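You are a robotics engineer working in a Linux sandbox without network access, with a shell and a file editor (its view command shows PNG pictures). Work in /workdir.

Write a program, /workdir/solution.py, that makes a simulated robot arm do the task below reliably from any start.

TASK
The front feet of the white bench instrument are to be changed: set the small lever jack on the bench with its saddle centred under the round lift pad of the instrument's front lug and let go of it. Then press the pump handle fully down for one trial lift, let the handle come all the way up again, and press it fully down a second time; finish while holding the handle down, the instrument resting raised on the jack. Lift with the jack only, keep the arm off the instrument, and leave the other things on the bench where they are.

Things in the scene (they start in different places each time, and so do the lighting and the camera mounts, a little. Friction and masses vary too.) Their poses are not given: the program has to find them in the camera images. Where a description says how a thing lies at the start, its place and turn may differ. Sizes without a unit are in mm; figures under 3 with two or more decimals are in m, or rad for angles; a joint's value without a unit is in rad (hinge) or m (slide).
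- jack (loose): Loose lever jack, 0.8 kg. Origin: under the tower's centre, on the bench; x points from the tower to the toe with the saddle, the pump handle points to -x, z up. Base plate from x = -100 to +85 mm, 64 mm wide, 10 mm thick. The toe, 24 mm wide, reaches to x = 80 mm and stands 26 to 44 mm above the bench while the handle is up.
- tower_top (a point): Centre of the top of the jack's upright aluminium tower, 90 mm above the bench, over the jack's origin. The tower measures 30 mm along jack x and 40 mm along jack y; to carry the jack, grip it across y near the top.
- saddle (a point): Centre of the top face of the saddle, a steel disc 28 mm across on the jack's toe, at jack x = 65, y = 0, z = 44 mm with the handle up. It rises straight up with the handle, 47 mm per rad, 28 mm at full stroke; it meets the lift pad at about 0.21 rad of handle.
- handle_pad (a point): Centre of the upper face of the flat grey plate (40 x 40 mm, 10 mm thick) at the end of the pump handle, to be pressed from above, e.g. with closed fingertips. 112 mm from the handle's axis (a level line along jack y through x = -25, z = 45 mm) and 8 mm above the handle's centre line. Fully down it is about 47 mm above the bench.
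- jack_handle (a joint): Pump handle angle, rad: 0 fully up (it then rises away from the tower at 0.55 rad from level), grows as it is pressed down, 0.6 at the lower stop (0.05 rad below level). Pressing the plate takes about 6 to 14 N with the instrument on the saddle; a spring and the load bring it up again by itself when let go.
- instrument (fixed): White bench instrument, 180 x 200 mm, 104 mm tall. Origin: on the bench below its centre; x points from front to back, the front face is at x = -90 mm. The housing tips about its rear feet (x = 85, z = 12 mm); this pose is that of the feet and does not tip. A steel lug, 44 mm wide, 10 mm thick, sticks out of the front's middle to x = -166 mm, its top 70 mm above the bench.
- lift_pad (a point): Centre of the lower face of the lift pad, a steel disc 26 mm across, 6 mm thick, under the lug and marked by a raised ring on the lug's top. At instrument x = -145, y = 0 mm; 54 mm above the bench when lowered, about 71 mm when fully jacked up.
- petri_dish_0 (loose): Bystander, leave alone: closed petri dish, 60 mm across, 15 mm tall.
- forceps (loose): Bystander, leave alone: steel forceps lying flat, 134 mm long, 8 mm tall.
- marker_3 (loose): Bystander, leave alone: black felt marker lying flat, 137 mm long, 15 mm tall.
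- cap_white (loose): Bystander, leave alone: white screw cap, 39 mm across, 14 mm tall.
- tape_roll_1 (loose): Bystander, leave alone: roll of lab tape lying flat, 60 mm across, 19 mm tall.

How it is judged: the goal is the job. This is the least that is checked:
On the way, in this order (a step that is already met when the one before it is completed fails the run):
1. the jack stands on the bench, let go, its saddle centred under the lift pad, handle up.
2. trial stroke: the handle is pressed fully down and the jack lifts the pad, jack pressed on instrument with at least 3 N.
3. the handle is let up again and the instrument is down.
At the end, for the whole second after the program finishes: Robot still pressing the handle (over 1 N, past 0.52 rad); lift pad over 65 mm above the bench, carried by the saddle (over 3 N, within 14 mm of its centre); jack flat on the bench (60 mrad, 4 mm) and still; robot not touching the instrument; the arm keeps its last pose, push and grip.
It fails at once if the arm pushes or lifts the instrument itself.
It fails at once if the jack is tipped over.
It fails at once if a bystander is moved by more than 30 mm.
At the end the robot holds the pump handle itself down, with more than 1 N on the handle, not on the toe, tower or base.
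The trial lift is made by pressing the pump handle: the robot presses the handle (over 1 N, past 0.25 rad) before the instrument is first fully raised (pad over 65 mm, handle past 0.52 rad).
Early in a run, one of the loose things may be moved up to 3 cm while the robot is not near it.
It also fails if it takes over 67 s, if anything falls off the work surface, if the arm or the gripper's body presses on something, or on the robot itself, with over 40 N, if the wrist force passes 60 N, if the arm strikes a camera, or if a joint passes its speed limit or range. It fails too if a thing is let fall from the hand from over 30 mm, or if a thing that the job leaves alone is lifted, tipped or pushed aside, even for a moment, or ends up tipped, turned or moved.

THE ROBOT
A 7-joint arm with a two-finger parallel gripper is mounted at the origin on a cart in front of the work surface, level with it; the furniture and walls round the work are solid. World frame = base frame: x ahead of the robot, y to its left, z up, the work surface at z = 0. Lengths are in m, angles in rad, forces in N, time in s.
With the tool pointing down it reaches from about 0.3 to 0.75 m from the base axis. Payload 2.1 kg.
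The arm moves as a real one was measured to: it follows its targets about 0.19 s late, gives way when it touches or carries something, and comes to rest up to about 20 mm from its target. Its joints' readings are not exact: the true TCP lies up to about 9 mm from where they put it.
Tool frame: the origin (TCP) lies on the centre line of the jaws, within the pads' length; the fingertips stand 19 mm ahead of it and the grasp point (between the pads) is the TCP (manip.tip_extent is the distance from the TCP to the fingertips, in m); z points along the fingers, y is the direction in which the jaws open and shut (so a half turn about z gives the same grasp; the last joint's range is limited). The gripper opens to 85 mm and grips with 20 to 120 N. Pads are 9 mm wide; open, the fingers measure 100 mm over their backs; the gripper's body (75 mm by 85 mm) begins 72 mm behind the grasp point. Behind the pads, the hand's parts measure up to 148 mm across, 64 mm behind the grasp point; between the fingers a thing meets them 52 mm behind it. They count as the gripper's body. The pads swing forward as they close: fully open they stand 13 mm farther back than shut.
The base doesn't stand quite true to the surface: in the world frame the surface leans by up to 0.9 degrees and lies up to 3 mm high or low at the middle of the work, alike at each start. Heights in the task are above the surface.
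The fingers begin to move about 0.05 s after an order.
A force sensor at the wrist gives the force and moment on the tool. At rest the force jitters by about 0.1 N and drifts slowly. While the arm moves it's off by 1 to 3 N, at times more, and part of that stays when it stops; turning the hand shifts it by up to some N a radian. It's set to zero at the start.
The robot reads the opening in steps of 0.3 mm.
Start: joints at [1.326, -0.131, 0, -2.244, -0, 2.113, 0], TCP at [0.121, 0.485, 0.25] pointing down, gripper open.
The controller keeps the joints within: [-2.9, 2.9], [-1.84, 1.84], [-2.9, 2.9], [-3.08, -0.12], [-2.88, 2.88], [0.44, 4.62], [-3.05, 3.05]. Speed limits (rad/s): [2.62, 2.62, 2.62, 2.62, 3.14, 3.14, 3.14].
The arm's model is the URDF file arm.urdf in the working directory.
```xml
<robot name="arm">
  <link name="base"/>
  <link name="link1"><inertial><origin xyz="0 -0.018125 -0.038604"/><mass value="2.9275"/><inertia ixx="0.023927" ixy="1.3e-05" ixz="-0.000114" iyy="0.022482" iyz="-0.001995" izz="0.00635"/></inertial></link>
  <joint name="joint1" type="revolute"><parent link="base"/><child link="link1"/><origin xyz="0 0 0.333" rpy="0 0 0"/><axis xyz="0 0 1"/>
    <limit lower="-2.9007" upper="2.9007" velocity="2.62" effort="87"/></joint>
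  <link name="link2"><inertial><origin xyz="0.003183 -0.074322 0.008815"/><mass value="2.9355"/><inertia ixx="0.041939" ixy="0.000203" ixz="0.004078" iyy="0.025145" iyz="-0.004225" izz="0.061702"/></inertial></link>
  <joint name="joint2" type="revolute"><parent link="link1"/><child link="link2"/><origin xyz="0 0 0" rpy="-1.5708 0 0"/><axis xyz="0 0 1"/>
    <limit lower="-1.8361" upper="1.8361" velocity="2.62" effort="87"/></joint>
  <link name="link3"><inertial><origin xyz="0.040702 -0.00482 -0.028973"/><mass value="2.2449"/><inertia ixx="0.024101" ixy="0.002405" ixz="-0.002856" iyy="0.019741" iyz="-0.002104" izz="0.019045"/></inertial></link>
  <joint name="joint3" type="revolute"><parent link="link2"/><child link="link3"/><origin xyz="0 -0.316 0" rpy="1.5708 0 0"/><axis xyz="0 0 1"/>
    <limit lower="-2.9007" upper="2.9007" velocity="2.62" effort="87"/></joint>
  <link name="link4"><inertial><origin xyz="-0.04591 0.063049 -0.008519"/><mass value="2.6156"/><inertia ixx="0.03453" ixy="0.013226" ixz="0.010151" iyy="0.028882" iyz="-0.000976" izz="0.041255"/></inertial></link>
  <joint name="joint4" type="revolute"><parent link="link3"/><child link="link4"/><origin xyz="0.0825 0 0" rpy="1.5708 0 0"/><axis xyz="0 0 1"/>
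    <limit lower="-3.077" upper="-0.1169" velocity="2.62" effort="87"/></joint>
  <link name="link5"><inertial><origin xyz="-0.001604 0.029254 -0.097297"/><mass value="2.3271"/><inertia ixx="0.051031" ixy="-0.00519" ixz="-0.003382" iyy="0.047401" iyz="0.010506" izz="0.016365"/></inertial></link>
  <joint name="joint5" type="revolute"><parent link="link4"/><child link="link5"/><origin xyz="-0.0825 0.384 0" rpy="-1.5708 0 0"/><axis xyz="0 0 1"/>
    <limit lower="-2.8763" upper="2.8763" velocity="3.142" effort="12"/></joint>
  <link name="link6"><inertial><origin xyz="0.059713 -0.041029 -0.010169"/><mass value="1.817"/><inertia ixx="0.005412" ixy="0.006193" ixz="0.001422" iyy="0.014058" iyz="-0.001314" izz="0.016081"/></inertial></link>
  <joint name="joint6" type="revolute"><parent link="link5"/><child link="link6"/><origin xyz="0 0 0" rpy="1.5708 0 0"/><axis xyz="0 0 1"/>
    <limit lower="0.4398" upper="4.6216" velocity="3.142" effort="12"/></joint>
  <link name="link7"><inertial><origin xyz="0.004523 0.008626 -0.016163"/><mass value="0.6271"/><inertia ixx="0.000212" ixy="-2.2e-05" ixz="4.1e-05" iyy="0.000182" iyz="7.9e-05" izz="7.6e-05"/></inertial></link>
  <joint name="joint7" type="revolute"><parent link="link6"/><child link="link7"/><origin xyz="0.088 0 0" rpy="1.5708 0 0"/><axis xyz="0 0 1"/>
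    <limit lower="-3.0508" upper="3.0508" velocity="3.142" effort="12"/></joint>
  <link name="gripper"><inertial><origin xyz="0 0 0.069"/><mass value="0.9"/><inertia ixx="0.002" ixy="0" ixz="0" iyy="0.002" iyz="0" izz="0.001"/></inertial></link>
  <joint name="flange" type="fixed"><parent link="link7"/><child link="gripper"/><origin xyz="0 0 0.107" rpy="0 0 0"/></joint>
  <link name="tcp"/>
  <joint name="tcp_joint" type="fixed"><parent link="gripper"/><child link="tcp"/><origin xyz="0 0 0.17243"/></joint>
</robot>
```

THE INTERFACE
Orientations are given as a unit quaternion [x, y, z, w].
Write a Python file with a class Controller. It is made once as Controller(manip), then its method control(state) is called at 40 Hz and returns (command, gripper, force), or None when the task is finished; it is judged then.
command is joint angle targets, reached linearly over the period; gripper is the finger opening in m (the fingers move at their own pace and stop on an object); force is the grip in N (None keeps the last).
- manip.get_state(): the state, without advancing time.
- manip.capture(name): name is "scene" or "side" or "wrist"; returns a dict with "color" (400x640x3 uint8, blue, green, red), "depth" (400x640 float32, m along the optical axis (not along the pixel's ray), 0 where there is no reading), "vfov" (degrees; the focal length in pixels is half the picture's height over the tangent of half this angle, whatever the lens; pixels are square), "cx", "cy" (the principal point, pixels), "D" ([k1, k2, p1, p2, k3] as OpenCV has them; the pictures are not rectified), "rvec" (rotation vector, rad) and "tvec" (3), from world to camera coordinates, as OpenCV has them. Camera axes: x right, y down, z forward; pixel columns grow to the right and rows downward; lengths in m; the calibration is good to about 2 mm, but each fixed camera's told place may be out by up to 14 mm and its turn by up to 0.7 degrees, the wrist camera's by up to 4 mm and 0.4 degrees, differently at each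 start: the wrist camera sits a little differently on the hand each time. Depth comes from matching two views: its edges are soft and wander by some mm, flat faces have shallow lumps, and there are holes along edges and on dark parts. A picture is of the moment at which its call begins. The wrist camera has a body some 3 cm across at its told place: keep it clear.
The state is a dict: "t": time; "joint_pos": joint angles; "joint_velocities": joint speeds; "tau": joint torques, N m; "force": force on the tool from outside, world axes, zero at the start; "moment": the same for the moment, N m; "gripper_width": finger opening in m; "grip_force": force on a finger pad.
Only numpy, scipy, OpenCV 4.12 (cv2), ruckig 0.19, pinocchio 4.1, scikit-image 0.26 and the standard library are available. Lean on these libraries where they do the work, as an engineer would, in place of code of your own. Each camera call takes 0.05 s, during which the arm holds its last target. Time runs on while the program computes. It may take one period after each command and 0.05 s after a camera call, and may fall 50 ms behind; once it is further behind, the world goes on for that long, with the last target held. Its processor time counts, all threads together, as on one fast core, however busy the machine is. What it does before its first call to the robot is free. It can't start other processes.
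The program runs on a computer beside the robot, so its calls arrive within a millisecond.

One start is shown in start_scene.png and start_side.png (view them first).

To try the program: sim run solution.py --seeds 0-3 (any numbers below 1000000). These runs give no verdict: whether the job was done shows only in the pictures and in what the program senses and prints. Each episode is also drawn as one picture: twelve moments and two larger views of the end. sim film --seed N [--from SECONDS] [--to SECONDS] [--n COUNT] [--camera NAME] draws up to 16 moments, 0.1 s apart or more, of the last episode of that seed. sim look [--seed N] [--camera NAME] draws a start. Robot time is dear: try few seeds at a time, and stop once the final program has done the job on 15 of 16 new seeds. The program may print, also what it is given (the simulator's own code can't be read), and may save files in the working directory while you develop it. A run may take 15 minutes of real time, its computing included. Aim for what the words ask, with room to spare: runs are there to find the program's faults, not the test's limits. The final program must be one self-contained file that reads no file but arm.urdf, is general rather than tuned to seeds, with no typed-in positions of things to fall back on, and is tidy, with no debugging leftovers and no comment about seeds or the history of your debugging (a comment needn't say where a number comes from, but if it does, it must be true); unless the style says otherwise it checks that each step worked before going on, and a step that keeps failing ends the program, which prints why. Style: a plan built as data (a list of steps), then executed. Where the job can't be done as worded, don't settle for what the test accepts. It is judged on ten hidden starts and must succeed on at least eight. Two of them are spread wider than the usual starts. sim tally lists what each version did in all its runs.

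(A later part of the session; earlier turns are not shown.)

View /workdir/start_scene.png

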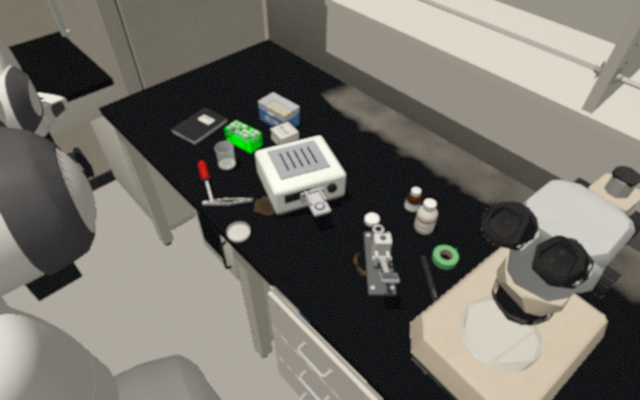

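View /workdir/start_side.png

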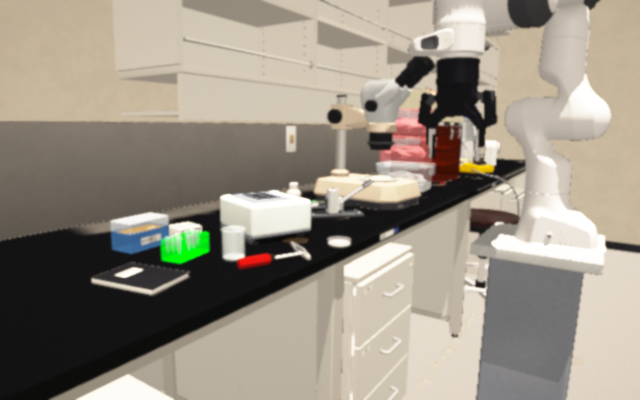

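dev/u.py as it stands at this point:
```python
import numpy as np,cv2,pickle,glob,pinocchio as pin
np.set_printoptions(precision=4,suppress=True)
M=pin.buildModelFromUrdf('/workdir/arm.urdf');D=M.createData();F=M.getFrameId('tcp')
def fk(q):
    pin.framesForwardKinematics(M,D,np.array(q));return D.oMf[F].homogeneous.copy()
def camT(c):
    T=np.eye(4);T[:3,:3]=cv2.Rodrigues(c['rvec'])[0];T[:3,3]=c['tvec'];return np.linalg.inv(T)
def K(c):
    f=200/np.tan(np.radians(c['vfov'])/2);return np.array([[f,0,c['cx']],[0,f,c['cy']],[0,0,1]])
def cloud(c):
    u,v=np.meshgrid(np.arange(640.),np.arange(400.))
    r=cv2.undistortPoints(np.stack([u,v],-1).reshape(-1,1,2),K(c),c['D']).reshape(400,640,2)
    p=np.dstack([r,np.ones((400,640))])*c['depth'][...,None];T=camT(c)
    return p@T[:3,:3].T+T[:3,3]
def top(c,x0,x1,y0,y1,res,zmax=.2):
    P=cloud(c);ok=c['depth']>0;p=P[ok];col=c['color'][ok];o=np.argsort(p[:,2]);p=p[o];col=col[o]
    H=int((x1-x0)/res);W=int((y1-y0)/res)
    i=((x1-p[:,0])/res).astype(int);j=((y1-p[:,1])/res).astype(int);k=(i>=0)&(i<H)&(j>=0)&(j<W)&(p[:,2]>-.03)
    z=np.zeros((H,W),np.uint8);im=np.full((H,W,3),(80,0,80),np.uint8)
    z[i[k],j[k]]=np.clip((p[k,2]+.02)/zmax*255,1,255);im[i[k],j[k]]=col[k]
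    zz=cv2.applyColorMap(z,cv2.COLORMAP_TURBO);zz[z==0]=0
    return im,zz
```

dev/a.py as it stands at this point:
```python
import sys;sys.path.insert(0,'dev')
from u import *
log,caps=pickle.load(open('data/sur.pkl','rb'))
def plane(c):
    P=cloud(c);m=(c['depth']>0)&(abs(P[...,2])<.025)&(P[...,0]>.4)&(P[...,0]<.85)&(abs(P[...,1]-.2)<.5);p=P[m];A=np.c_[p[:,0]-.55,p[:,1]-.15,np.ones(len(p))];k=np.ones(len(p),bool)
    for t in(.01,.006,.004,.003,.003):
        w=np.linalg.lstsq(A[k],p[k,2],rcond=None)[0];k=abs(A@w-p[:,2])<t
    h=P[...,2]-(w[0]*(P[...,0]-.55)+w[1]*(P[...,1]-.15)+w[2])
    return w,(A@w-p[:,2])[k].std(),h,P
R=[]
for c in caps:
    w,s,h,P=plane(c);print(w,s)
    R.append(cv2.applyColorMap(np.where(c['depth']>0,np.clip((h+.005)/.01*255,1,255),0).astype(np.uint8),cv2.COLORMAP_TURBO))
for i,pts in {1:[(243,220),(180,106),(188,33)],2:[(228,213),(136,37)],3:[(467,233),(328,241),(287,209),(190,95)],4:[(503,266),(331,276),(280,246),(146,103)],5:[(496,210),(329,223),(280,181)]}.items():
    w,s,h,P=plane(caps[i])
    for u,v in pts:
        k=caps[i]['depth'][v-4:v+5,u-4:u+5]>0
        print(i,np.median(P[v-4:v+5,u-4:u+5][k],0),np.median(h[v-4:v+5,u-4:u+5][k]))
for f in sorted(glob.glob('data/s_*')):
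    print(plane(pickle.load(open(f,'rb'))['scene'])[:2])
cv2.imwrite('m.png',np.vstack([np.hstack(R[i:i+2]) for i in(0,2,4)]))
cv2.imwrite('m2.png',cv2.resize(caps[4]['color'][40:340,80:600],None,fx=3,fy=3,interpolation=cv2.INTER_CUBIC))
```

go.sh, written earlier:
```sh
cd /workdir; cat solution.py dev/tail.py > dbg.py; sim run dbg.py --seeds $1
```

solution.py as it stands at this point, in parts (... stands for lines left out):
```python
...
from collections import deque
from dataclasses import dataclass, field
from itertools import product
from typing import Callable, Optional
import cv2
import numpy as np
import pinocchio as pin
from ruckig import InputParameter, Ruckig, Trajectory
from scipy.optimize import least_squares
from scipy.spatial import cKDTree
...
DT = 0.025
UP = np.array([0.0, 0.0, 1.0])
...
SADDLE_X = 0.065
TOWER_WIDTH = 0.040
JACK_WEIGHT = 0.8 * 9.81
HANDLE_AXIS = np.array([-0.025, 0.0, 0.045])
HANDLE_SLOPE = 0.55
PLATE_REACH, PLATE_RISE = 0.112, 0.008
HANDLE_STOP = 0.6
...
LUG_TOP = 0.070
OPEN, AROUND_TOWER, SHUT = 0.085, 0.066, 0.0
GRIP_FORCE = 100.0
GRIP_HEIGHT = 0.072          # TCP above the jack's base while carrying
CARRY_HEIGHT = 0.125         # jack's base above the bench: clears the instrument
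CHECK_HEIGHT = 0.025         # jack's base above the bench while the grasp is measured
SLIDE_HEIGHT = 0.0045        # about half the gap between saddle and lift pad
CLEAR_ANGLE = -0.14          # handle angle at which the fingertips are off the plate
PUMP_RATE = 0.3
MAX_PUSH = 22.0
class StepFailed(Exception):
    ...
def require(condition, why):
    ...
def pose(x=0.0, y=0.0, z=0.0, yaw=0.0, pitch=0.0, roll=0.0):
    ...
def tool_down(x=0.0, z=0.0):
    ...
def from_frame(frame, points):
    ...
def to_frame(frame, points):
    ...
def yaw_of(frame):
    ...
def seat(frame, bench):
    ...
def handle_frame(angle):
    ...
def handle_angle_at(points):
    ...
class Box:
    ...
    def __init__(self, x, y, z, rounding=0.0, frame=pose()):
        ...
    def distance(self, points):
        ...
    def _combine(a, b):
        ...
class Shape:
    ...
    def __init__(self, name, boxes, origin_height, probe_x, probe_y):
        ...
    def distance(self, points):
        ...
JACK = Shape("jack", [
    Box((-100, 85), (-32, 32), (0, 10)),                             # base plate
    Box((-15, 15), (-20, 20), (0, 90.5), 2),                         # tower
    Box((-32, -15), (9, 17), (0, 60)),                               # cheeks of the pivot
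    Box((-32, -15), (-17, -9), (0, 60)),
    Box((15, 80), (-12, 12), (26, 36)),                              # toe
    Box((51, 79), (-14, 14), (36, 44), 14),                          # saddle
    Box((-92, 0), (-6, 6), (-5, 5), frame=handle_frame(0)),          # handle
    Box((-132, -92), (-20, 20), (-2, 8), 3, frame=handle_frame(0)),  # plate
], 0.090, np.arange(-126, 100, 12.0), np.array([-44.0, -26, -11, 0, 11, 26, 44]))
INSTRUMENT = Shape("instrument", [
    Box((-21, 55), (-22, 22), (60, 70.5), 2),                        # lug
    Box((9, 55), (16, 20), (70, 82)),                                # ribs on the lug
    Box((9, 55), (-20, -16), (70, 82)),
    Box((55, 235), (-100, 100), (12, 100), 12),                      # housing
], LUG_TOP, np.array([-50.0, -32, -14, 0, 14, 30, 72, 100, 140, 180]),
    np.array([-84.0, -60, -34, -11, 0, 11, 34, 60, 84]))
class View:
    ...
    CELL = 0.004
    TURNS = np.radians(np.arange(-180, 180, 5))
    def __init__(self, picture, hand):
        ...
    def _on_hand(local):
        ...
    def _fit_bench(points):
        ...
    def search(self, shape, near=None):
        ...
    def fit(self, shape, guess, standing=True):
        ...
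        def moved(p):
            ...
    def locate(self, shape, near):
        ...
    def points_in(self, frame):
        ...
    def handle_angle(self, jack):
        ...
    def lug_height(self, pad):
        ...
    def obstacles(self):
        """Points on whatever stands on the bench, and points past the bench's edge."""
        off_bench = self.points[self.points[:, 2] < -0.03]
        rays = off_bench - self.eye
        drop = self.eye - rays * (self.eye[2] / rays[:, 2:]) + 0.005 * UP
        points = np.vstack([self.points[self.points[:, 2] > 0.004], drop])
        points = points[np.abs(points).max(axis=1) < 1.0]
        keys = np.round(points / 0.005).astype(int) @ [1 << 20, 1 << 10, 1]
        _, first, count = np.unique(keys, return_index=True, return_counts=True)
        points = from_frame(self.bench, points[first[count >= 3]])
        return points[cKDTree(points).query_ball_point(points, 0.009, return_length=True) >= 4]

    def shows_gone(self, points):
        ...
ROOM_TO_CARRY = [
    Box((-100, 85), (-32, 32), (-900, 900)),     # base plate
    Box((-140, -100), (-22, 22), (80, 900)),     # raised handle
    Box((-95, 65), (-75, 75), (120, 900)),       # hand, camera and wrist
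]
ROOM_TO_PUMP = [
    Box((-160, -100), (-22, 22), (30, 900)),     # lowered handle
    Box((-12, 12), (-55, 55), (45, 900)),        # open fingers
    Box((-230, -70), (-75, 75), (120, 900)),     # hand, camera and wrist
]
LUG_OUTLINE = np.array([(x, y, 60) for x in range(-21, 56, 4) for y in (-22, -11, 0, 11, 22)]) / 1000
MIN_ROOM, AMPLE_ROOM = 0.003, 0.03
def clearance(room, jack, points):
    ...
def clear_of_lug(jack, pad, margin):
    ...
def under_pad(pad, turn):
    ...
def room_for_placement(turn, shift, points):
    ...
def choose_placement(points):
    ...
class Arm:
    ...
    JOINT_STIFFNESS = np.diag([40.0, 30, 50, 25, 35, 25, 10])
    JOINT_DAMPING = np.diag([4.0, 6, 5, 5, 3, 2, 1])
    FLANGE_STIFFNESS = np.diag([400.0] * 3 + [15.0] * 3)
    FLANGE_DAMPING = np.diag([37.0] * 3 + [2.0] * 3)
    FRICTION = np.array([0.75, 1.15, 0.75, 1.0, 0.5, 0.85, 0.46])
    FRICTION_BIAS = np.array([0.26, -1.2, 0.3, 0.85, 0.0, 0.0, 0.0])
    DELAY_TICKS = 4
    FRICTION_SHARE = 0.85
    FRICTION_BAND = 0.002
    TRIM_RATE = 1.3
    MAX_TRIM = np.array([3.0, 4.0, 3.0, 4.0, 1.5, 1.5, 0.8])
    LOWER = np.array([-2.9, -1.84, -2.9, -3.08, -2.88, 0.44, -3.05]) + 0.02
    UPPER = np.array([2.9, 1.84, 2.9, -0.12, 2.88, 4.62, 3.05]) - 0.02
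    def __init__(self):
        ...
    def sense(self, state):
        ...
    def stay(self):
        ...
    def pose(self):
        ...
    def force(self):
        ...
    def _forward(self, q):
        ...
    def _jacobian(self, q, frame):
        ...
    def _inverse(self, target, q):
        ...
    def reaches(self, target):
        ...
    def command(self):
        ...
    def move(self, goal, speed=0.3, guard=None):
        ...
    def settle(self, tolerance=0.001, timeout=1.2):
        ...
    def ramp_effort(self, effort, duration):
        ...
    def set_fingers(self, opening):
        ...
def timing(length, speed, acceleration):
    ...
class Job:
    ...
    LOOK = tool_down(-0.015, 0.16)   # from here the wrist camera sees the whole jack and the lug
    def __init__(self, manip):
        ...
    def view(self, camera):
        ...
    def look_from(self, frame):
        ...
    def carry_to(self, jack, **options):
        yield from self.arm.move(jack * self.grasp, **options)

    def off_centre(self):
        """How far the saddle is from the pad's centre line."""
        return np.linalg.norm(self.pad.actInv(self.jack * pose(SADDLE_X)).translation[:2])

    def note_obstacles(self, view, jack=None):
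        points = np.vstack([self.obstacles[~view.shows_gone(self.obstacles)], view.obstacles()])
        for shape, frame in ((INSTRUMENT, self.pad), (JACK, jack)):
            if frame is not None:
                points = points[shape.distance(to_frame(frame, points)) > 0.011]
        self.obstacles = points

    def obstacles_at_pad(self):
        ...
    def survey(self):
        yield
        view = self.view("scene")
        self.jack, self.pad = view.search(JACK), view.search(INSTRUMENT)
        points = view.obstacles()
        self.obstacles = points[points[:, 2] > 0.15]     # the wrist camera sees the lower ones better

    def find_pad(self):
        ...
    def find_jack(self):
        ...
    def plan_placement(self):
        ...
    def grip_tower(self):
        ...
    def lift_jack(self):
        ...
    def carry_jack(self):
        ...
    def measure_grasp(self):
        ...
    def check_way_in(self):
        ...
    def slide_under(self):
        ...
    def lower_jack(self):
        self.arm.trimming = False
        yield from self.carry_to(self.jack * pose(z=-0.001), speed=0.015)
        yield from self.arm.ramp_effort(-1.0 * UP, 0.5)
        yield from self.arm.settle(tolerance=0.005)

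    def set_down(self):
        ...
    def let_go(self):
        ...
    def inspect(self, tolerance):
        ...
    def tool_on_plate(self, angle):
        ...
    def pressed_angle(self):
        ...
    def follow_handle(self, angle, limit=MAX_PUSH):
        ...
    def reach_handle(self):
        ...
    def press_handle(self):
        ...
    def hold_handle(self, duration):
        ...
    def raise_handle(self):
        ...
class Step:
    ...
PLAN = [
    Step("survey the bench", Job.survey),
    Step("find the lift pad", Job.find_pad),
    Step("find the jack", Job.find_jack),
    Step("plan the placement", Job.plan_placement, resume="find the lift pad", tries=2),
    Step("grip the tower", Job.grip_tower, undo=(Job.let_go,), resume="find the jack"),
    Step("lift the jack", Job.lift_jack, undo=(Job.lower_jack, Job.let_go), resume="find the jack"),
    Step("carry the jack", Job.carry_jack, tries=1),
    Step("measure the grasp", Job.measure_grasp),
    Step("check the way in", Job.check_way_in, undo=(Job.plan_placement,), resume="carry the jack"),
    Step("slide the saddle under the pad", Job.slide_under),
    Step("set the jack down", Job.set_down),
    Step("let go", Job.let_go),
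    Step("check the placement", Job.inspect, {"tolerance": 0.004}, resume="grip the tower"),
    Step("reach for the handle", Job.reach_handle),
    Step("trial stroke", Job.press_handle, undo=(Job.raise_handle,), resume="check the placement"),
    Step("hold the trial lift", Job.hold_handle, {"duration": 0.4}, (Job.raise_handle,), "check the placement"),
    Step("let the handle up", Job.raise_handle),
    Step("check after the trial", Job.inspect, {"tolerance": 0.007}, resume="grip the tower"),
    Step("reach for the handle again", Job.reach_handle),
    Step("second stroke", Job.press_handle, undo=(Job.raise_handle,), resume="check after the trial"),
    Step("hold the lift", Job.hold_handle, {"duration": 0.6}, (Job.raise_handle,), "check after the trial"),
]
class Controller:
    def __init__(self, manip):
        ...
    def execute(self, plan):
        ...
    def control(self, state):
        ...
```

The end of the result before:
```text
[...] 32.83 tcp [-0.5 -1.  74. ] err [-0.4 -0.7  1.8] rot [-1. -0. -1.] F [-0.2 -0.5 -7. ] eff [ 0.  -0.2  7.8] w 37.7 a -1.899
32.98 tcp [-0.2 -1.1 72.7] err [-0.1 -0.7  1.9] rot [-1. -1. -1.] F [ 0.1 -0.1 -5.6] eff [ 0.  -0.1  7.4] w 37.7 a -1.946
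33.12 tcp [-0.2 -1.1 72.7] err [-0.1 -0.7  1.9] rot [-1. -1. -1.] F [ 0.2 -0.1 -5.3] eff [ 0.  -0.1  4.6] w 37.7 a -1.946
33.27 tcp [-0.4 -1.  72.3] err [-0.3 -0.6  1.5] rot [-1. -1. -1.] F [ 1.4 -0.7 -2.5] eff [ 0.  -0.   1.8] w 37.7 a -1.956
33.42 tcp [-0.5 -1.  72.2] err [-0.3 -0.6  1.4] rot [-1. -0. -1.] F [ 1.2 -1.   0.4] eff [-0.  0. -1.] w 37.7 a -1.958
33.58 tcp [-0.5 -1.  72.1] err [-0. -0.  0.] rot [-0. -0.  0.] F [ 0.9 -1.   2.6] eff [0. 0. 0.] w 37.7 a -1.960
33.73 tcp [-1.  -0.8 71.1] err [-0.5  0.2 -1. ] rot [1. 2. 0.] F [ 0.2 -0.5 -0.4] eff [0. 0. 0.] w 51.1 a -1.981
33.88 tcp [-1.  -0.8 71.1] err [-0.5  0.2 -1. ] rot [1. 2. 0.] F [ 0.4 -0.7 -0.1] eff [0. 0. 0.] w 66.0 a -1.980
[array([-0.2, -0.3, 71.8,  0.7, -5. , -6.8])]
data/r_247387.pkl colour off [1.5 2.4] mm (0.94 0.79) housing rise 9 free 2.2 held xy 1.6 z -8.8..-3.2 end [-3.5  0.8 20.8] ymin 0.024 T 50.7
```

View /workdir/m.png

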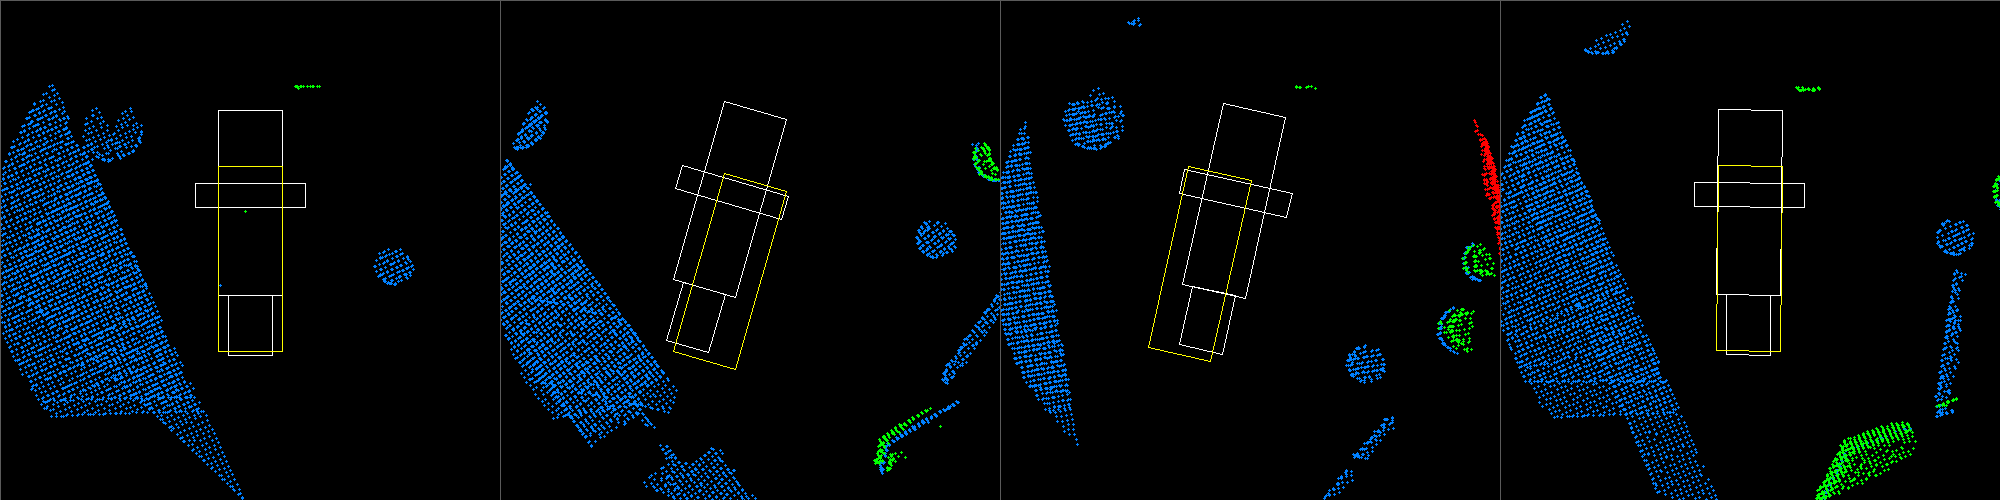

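```bash
cd /workdir; python3 - <<'E'
s=open('solution.py').read()
def r(a,b):
    global s
    assert s.count(a)==1,(s.count(a),a);s=s.replace(a,b)
r('''        points = from_frame(self.bench, points[first[count >= 3]])
        return points[cKDTree(points).query_ball_point(points, 0.009, return_length=True) >= 4]
''','''        return from_frame(self.bench, points[first[count >= 3]])
''')
r('''        self.obstacles = points

''','''        neighbours = cKDTree(points).query_ball_point(points, 0.009, return_length=True)
        self.obstacles = points[neighbours >= 5]         # lone points are depth noise

''')
open('solution.py','w').write(s)
E
cat > dev/rp.py <<'E'
import sys;sys.path[:0]=['.','dev']
from u import *
import solution as S
for f in sys.argv[1:]:
    log,caps=pickle.load(open(f,'rb'));V=[S.View(c,pin.SE3(fk(c['q']))) for c in caps[:-3]];j=S.Job(None)
    o=V[0].obstacles();j.obstacles=o[o[:,2]>.15];j.pad=V[1].locate(S.INSTRUMENT,V[0].search(S.INSTRUMENT));j.note_obstacles(V[1])
    J=V[2].locate(S.JACK,V[0].search(S.JACK));j.note_obstacles(V[2],J);p=j.obstacles_at_pad();print(f,S.choose_placement(p))
    def near(p):
        d=np.min([b.distance(S.to_frame(S.under_pad(S.pose(x),0),p)) for b in S.ROOM_TO_CARRY for x in(0,-.056)],0);k=np.argsort(d)[:40:8]
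        print(np.c_[p[k],d[k],S.JACK.distance(S.to_frame(J,S.from_frame(j.pad,p[k])))].__mul__(1e3).round(0).tolist())
    near(p);k=(p[:,0]>.03)&(abs(p[:,1])<.1)
    if k.any():print(' knob',p[k].min(0),p[k].max(0))
    i=4 if '247387' in f else 2
    J=V[i].locate(S.JACK,J);m=J.actInv(V[i+1].locate(S.JACK,J));print('  moved',(m.translation*1e3).round(1),round(S.yaw_of(m),4))
    if len(V)>6:
        v=V[6 if '247387' in f and 0 else -2];a=v.locate(S.JACK,pin.SE3(log[-1]['jack']));print('  pad from saddle',((a*S.pose(.065)).actInv(v.fit(S.INSTRUMENT,j.pad)).translation*1e3).round(1))
    l=[l for l in log if l['st']['t']>caps[i+2]['t']+.2][0] if len(V)>6 else log[-1]
    J=pin.SE3(fk(caps[i+2]['q'])@np.linalg.inv(l['grasp']));j.note_obstacles(V[i+2],J);near(j.obstacles_at_pad())
E
python3 dev/rp.py data/r_262845.pkl data/r_247387.pkl data/r_263700.pkl data/r_255366.pkl data/r_269867.pkl data/r_256290.pkl
```

```text
data/r_262845.pkl (np.float64(0.0), array([-0.056, -0.   , -0.   ]))
[[42.0, -49.0, 75.0, 27.0, 247.0], [-236.0, 67.0, 3.0, 38.0, 130.0], [-250.0, 61.0, 3.0, 41.0, 119.0], [44.0, -69.0, 71.0, 44.0, 238.0], [-259.0, 57.0, 3.0, 45.0, 112.0]]
 knob [ 0.0417 -0.0691  0.065 ] [ 0.0438 -0.0468  0.0752]
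  moved [-1.   1.9  0.2] 0.0044
[[42.0, -49.0, 75.0, 27.0, 91.0], [43.0, -62.0, 75.0, 38.0, 96.0], [-234.0, 73.0, 5.0, 43.0, 45.0], [-218.0, 76.0, 3.0, 44.0, 47.0], [-259.0, 57.0, 3.0, 45.0, 48.0]]
data/r_247387.pkl (np.float64(-0.3), array([-0.072, -0.   , -0.   ]))
[[-213.0, -24.0, 77.0, -8.0, 28.0], [-214.0, -21.0, 65.0, -7.0, 24.0], [-215.0, -20.0, 52.0, -6.0, 16.0], [-225.0, -17.0, 91.0, -4.0, 15.0], [-219.0, -9.0, 82.0, -2.0, 12.0]]
  moved [-2.5  2.2  0.2] 0.0079
  pad from saddle [-0.4  2.9  0. ]
[[-257.0, 87.0, 6.0, 66.0, 40.0], [-255.0, 94.0, 6.0, 71.0, 40.0], [-232.0, 105.0, 5.0, 74.0, 33.0], [-238.0, 106.0, 5.0, 76.0, 36.0], [-223.0, 110.0, 5.0, 78.0, 36.0]]
data/r_263700.pkl (np.float64(-0.3), array([-0.0632,  0.0345, -0.    ]))
[[-223.0, -1.0, 56.0, 2.0, 12.0], [42.0, -50.0, 68.0, 28.0, 228.0], [-235.0, -101.0, 9.0, 71.0, 30.0], [-232.0, -104.0, 9.0, 73.0, 33.0], [-226.0, -107.0, 7.0, 75.0, 37.0]]
 knob [ 0.0419 -0.0612  0.0599] [ 0.0435 -0.0497  0.068 ]
  moved [-1.5  1.9 -0.8] 0.0025
  pad from saddle [ 0.   1.4 -0. ]
[[42.0, -51.0, 63.0, 29.0, 110.0], [-230.0, -100.0, 15.0, 68.0, 131.0], [-235.0, -102.0, 15.0, 72.0, 134.0], [-234.0, -104.0, 15.0, 73.0, 136.0], [-245.0, -103.0, 7.0, 75.0, 138.0]]
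data/r_255366.pkl (np.float64(0.0), array([-0.056, -0.   , -0.   ]))
[[39.0, -49.0, 67.0, 26.0, 189.0], [40.0, -52.0, 78.0, 28.0, 191.0], [41.0, -58.0, 67.0, 33.0, 187.0], [40.0, -63.0, 72.0, 37.0, 186.0], [41.0, -68.0, 67.0, 42.0, 184.0]]
 knob [ 0.0392 -0.0686  0.0579] [ 0.0431 -0.046   0.0821]
  moved [-1.4  1.6 -0.4] 0.0067
  pad from saddle [ 0.3  1.8 -0. ]
[[39.0, -49.0, 67.0, 26.0, 86.0], [40.0, -52.0, 78.0, 28.0, 91.0], [41.0, -58.0, 67.0, 33.0, 89.0], [40.0, -63.0, 72.0, 37.0, 92.0], [41.0, -68.0, 67.0, 42.0, 93.0]]
data/r_269867.pkl (np.float64(-0.09999999999999998), array([-0.056, -0.   , -0.   ]))
[[41.0, -43.0, 70.0, 24.0, 227.0], [43.0, -47.0, 58.0, 27.0, 225.0], [41.0, -53.0, 74.0, 30.0, 227.0], [40.0, -58.0, 70.0, 33.0, 224.0], [-232.0, 70.0, 5.0, 39.0, 60.0]]
 knob [ 0.0402 -0.063   0.0559] [ 0.0439 -0.0427  0.0803]
  moved [-1.6  1.4 -0.6] 0.0066
  pad from saddle [-0.3  2.3  0. ]
[[41.0, -43.0, 70.0, 24.0, 90.0], [43.0, -47.0, 58.0, 27.0, 88.0], [41.0, -53.0, 74.0, 30.0, 94.0], [40.0, -58.0, 70.0, 33.0, 92.0], [-232.0, 70.0, 5.0, 39.0, 32.0]]
data/r_256290.pkl (np.float64(0.0), array([-0.056, -0.   , -0.   ]))
[[-257.0, 96.0, 5.0, 73.0, 118.0], [-252.0, 100.0, 4.0, 75.0, 120.0], [-272.0, 92.0, 5.0, 79.0, 122.0], [-272.0, 93.0, 5.0, 79.0, 122.0], [-270.0, 97.0, 5.0, 82.0, 125.0]]
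  moved [-1.3  2.2 -0.9] 0.0008
  pad from saddle [-0.2  0.9  0. ]
[[-265.0, 91.0, 5.0, 73.0, 75.0], [-252.0, 100.0, 4.0, 75.0, 76.0], [-264.0, 97.0, 5.0, 78.0, 79.0], [-269.0, 95.0, 5.0, 79.0, 80.0], [-252.0, 106.0, 5.0, 80.0, 81.0]]
```

```bash
cd /workdir; python3 - <<'E'
s=open('solution.py').read()
def r(a,b):
    global s
    assert s.count(a)==1,(s.count(a),a);s=s.replace(a,b)
r('''    def note_obstacles(self, view, jack=None):
''','''    def note_obstacles(self, view, jack=None):
        """Update the obstacles from a view, leaving out the instrument and the jack at the pose given."""
''')
r('''                points = points[shape.distance(to_frame(frame, points)) > 0.011]
''','''                # Soft depth edges trail far from tall parts, but stay above the flat bystanders.
                margin = np.where(to_frame(self.pad, points)[:, 2] > 0.025, 0.035, 0.011)
                points = points[shape.distance(to_frame(frame, points)) > margin]
''')
r("pose(z=-0.001), speed=0.015)","pose(z=-0.001), speed=0.008)")
open('solution.py','w').write(s)
E
python3 dev/rp.py data/r_262845.pkl data/r_247387.pkl data/r_263700.pkl data/r_255366.pkl data/r_269867.pkl data/r_256290.pkl | grep data/
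(cat solution.py dev/fault.py; echo '_before("check the way in",_c)'; cat dev/tail.py) > f2.py;  sim run f2.py --seeds 31; sh dev/go.sh 11 ; sh dev/go.sh 18
```

```text
data/r_262845.pkl (np.float64(0.0), array([-0.056, -0.   , -0.   ]))
data/r_247387.pkl (np.float64(0.0), array([-0.056, -0.   , -0.   ]))
data/r_263700.pkl (np.float64(0.0), array([-0.056, -0.   , -0.   ]))
data/r_255366.pkl (np.float64(0.0), array([-0.056, -0.   , -0.   ]))
data/r_269867.pkl (np.float64(0.0), array([-0.056, -0.   , -0.   ]))
data/r_256290.pkl (np.float64(0.0), array([-0.056, -0.   , -0.   ]))
seed 31: ran (40.9 s, 1.25 s of it while the program computed)
  peaks (forces smoothed over 0.04 s; joint_speed as a share of its limit): {'wrist_N': 22.76, 'joint_speed': 0.24}
  printed:
      0.0 s  survey the bench
      0.1 s  find the lift pad
      2.8 s  find the jack
      4.6 s  plan the placement
      4.9 s  grip the tower
      7.4 s  lift the jack
      8.3 s  carry the jack
     12.5 s  measure the grasp
     12.5 s  INJECT check the way in
     12.7 s  check the way in
      failed: something is in the jack's way
     12.9 s  carry the jack
     16.3 s  measure the grasp
     16.4 s  INJECT check the way in
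     16.6 s  check the way in
     16.6 s  slide the saddle under the pad
     20.7 s  set the jack down
     22.2 s  let go
     23.3 s  check the placement
      saddle 1.3 mm off centre, handle at -0.01 rad, lug 72 mm high
     24.2 s  reach for the handle
     26.2 s  trial stroke
      1.8 N idle, 6.7 N lifting, 17.2 N at the stop at 0.60 rad
     29.1 s  hold the trial lift
     29.5 s  let the handle up
     32.8 s  check after the trial
      saddle 1.5 mm off centre, handle at -0.00 rad, lug 73 mm high
     34.0 s  reach for the handle again
     36.0 s  second stroke
      2.4 N idle, 7.2 N lifting, 17.4 N at the stop at 0.60 rad
     38.9 s  hold the lift
    Done: the instrument rests raised on the jack.
    data/r_262845.pkl turn 0.19645898999448963 [-0.06318594 -0.03451864 -0.        ]
    room 0.04338113389726246
seed 31 drawn, picture: /workdir/pics/film_13_31.png
1 run
seed 11: ran (37.34 s, 0.97 s of it while the program computed)
  peaks (forces smoothed over 0.04 s; joint_speed as a share of its limit): {'wrist_N': 27.08, 'joint_speed': 0.34}
  printed:
      0.0 s  survey the bench
      0.1 s  find the lift pad
      2.9 s  find the jack
      4.8 s  plan the placement
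      5.1 s  grip the tower
      7.6 s  lift the jack
      8.6 s  carry the jack
     13.2 s  measure the grasp
     13.2 s  check the way in
     13.4 s  slide the saddle under the pad
     17.2 s  set the jack down
     18.7 s  let go
     19.8 s  check the placement
      saddle 1.7 mm off centre, handle at -0.00 rad, lug 72 mm high
     20.8 s  reach for the handle
     22.8 s  trial stroke
      2.1 N idle, 8.8 N lifting, 20.5 N at the stop at 0.59 rad
     25.6 s  hold the trial lift
     26.0 s  let the handle up
     29.3 s  check after the trial
      saddle 1.8 mm off centre, handle at -0.01 rad, lug 72 mm high
     30.5 s  reach for the handle again
     32.5 s  second stroke
      1.9 N idle, 8.8 N lifting, 20.2 N at the stop at 0.58 rad
     35.3 s  hold the lift
    Done: the instrument rests raised on the jack.
    data/r_247694.pkl turn 0.2798769808273191 [-0.06318594 -0.03451864 -0.        ]
    room 0.03497678982749915
seed 11 drawn, picture: /workdir/pics/film_14_11.png
1 run
seed 18: ran (36.35 s, 0.97 s of it while the program computed)
  peaks (forces smoothed over 0.04 s; joint_speed as a share of its limit): {'wrist_N': 27.35, 'joint_speed': 0.25}
  printed:
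      0.0 s  survey the bench
      0.1 s  find the lift pad
      2.9 s  find the jack
      4.3 s  plan the placement
      4.7 s  grip the tower
      7.2 s  lift the jack
      8.1 s  carry the jack
     12.0 s  measure the grasp
     12.0 s  check the way in
     12.2 s  slide the saddle under the pad
     16.0 s  set the jack down
     17.4 s  let go
     18.6 s  check the placement
      saddle 0.8 mm off centre, handle at -0.00 rad, lug 72 mm high
     19.5 s  reach for the handle
     21.5 s  trial stroke
      2.1 N idle, 8.1 N lifting, 19.9 N at the stop at 0.62 rad
     24.4 s  hold the trial lift
     24.8 s  let the handle up
     28.2 s  check after the trial
      saddle 0.7 mm off centre, handle at -0.00 rad, lug 72 mm high
     29.4 s  reach for the handle again
     31.4 s  second stroke
      2.2 N idle, 8.1 N lifting, 20.5 N at the stop at 0.62 rad
     34.3 s  hold the lift
    Done: the instrument rests raised on the jack.
    data/r_252830.pkl turn 0.08280994092383051 [-0.06318594 -0.03451864 -0.        ]
    room 0.035031342999427034
seed 18 drawn, picture: /workdir/pics/film_15_18.png
1 run
```

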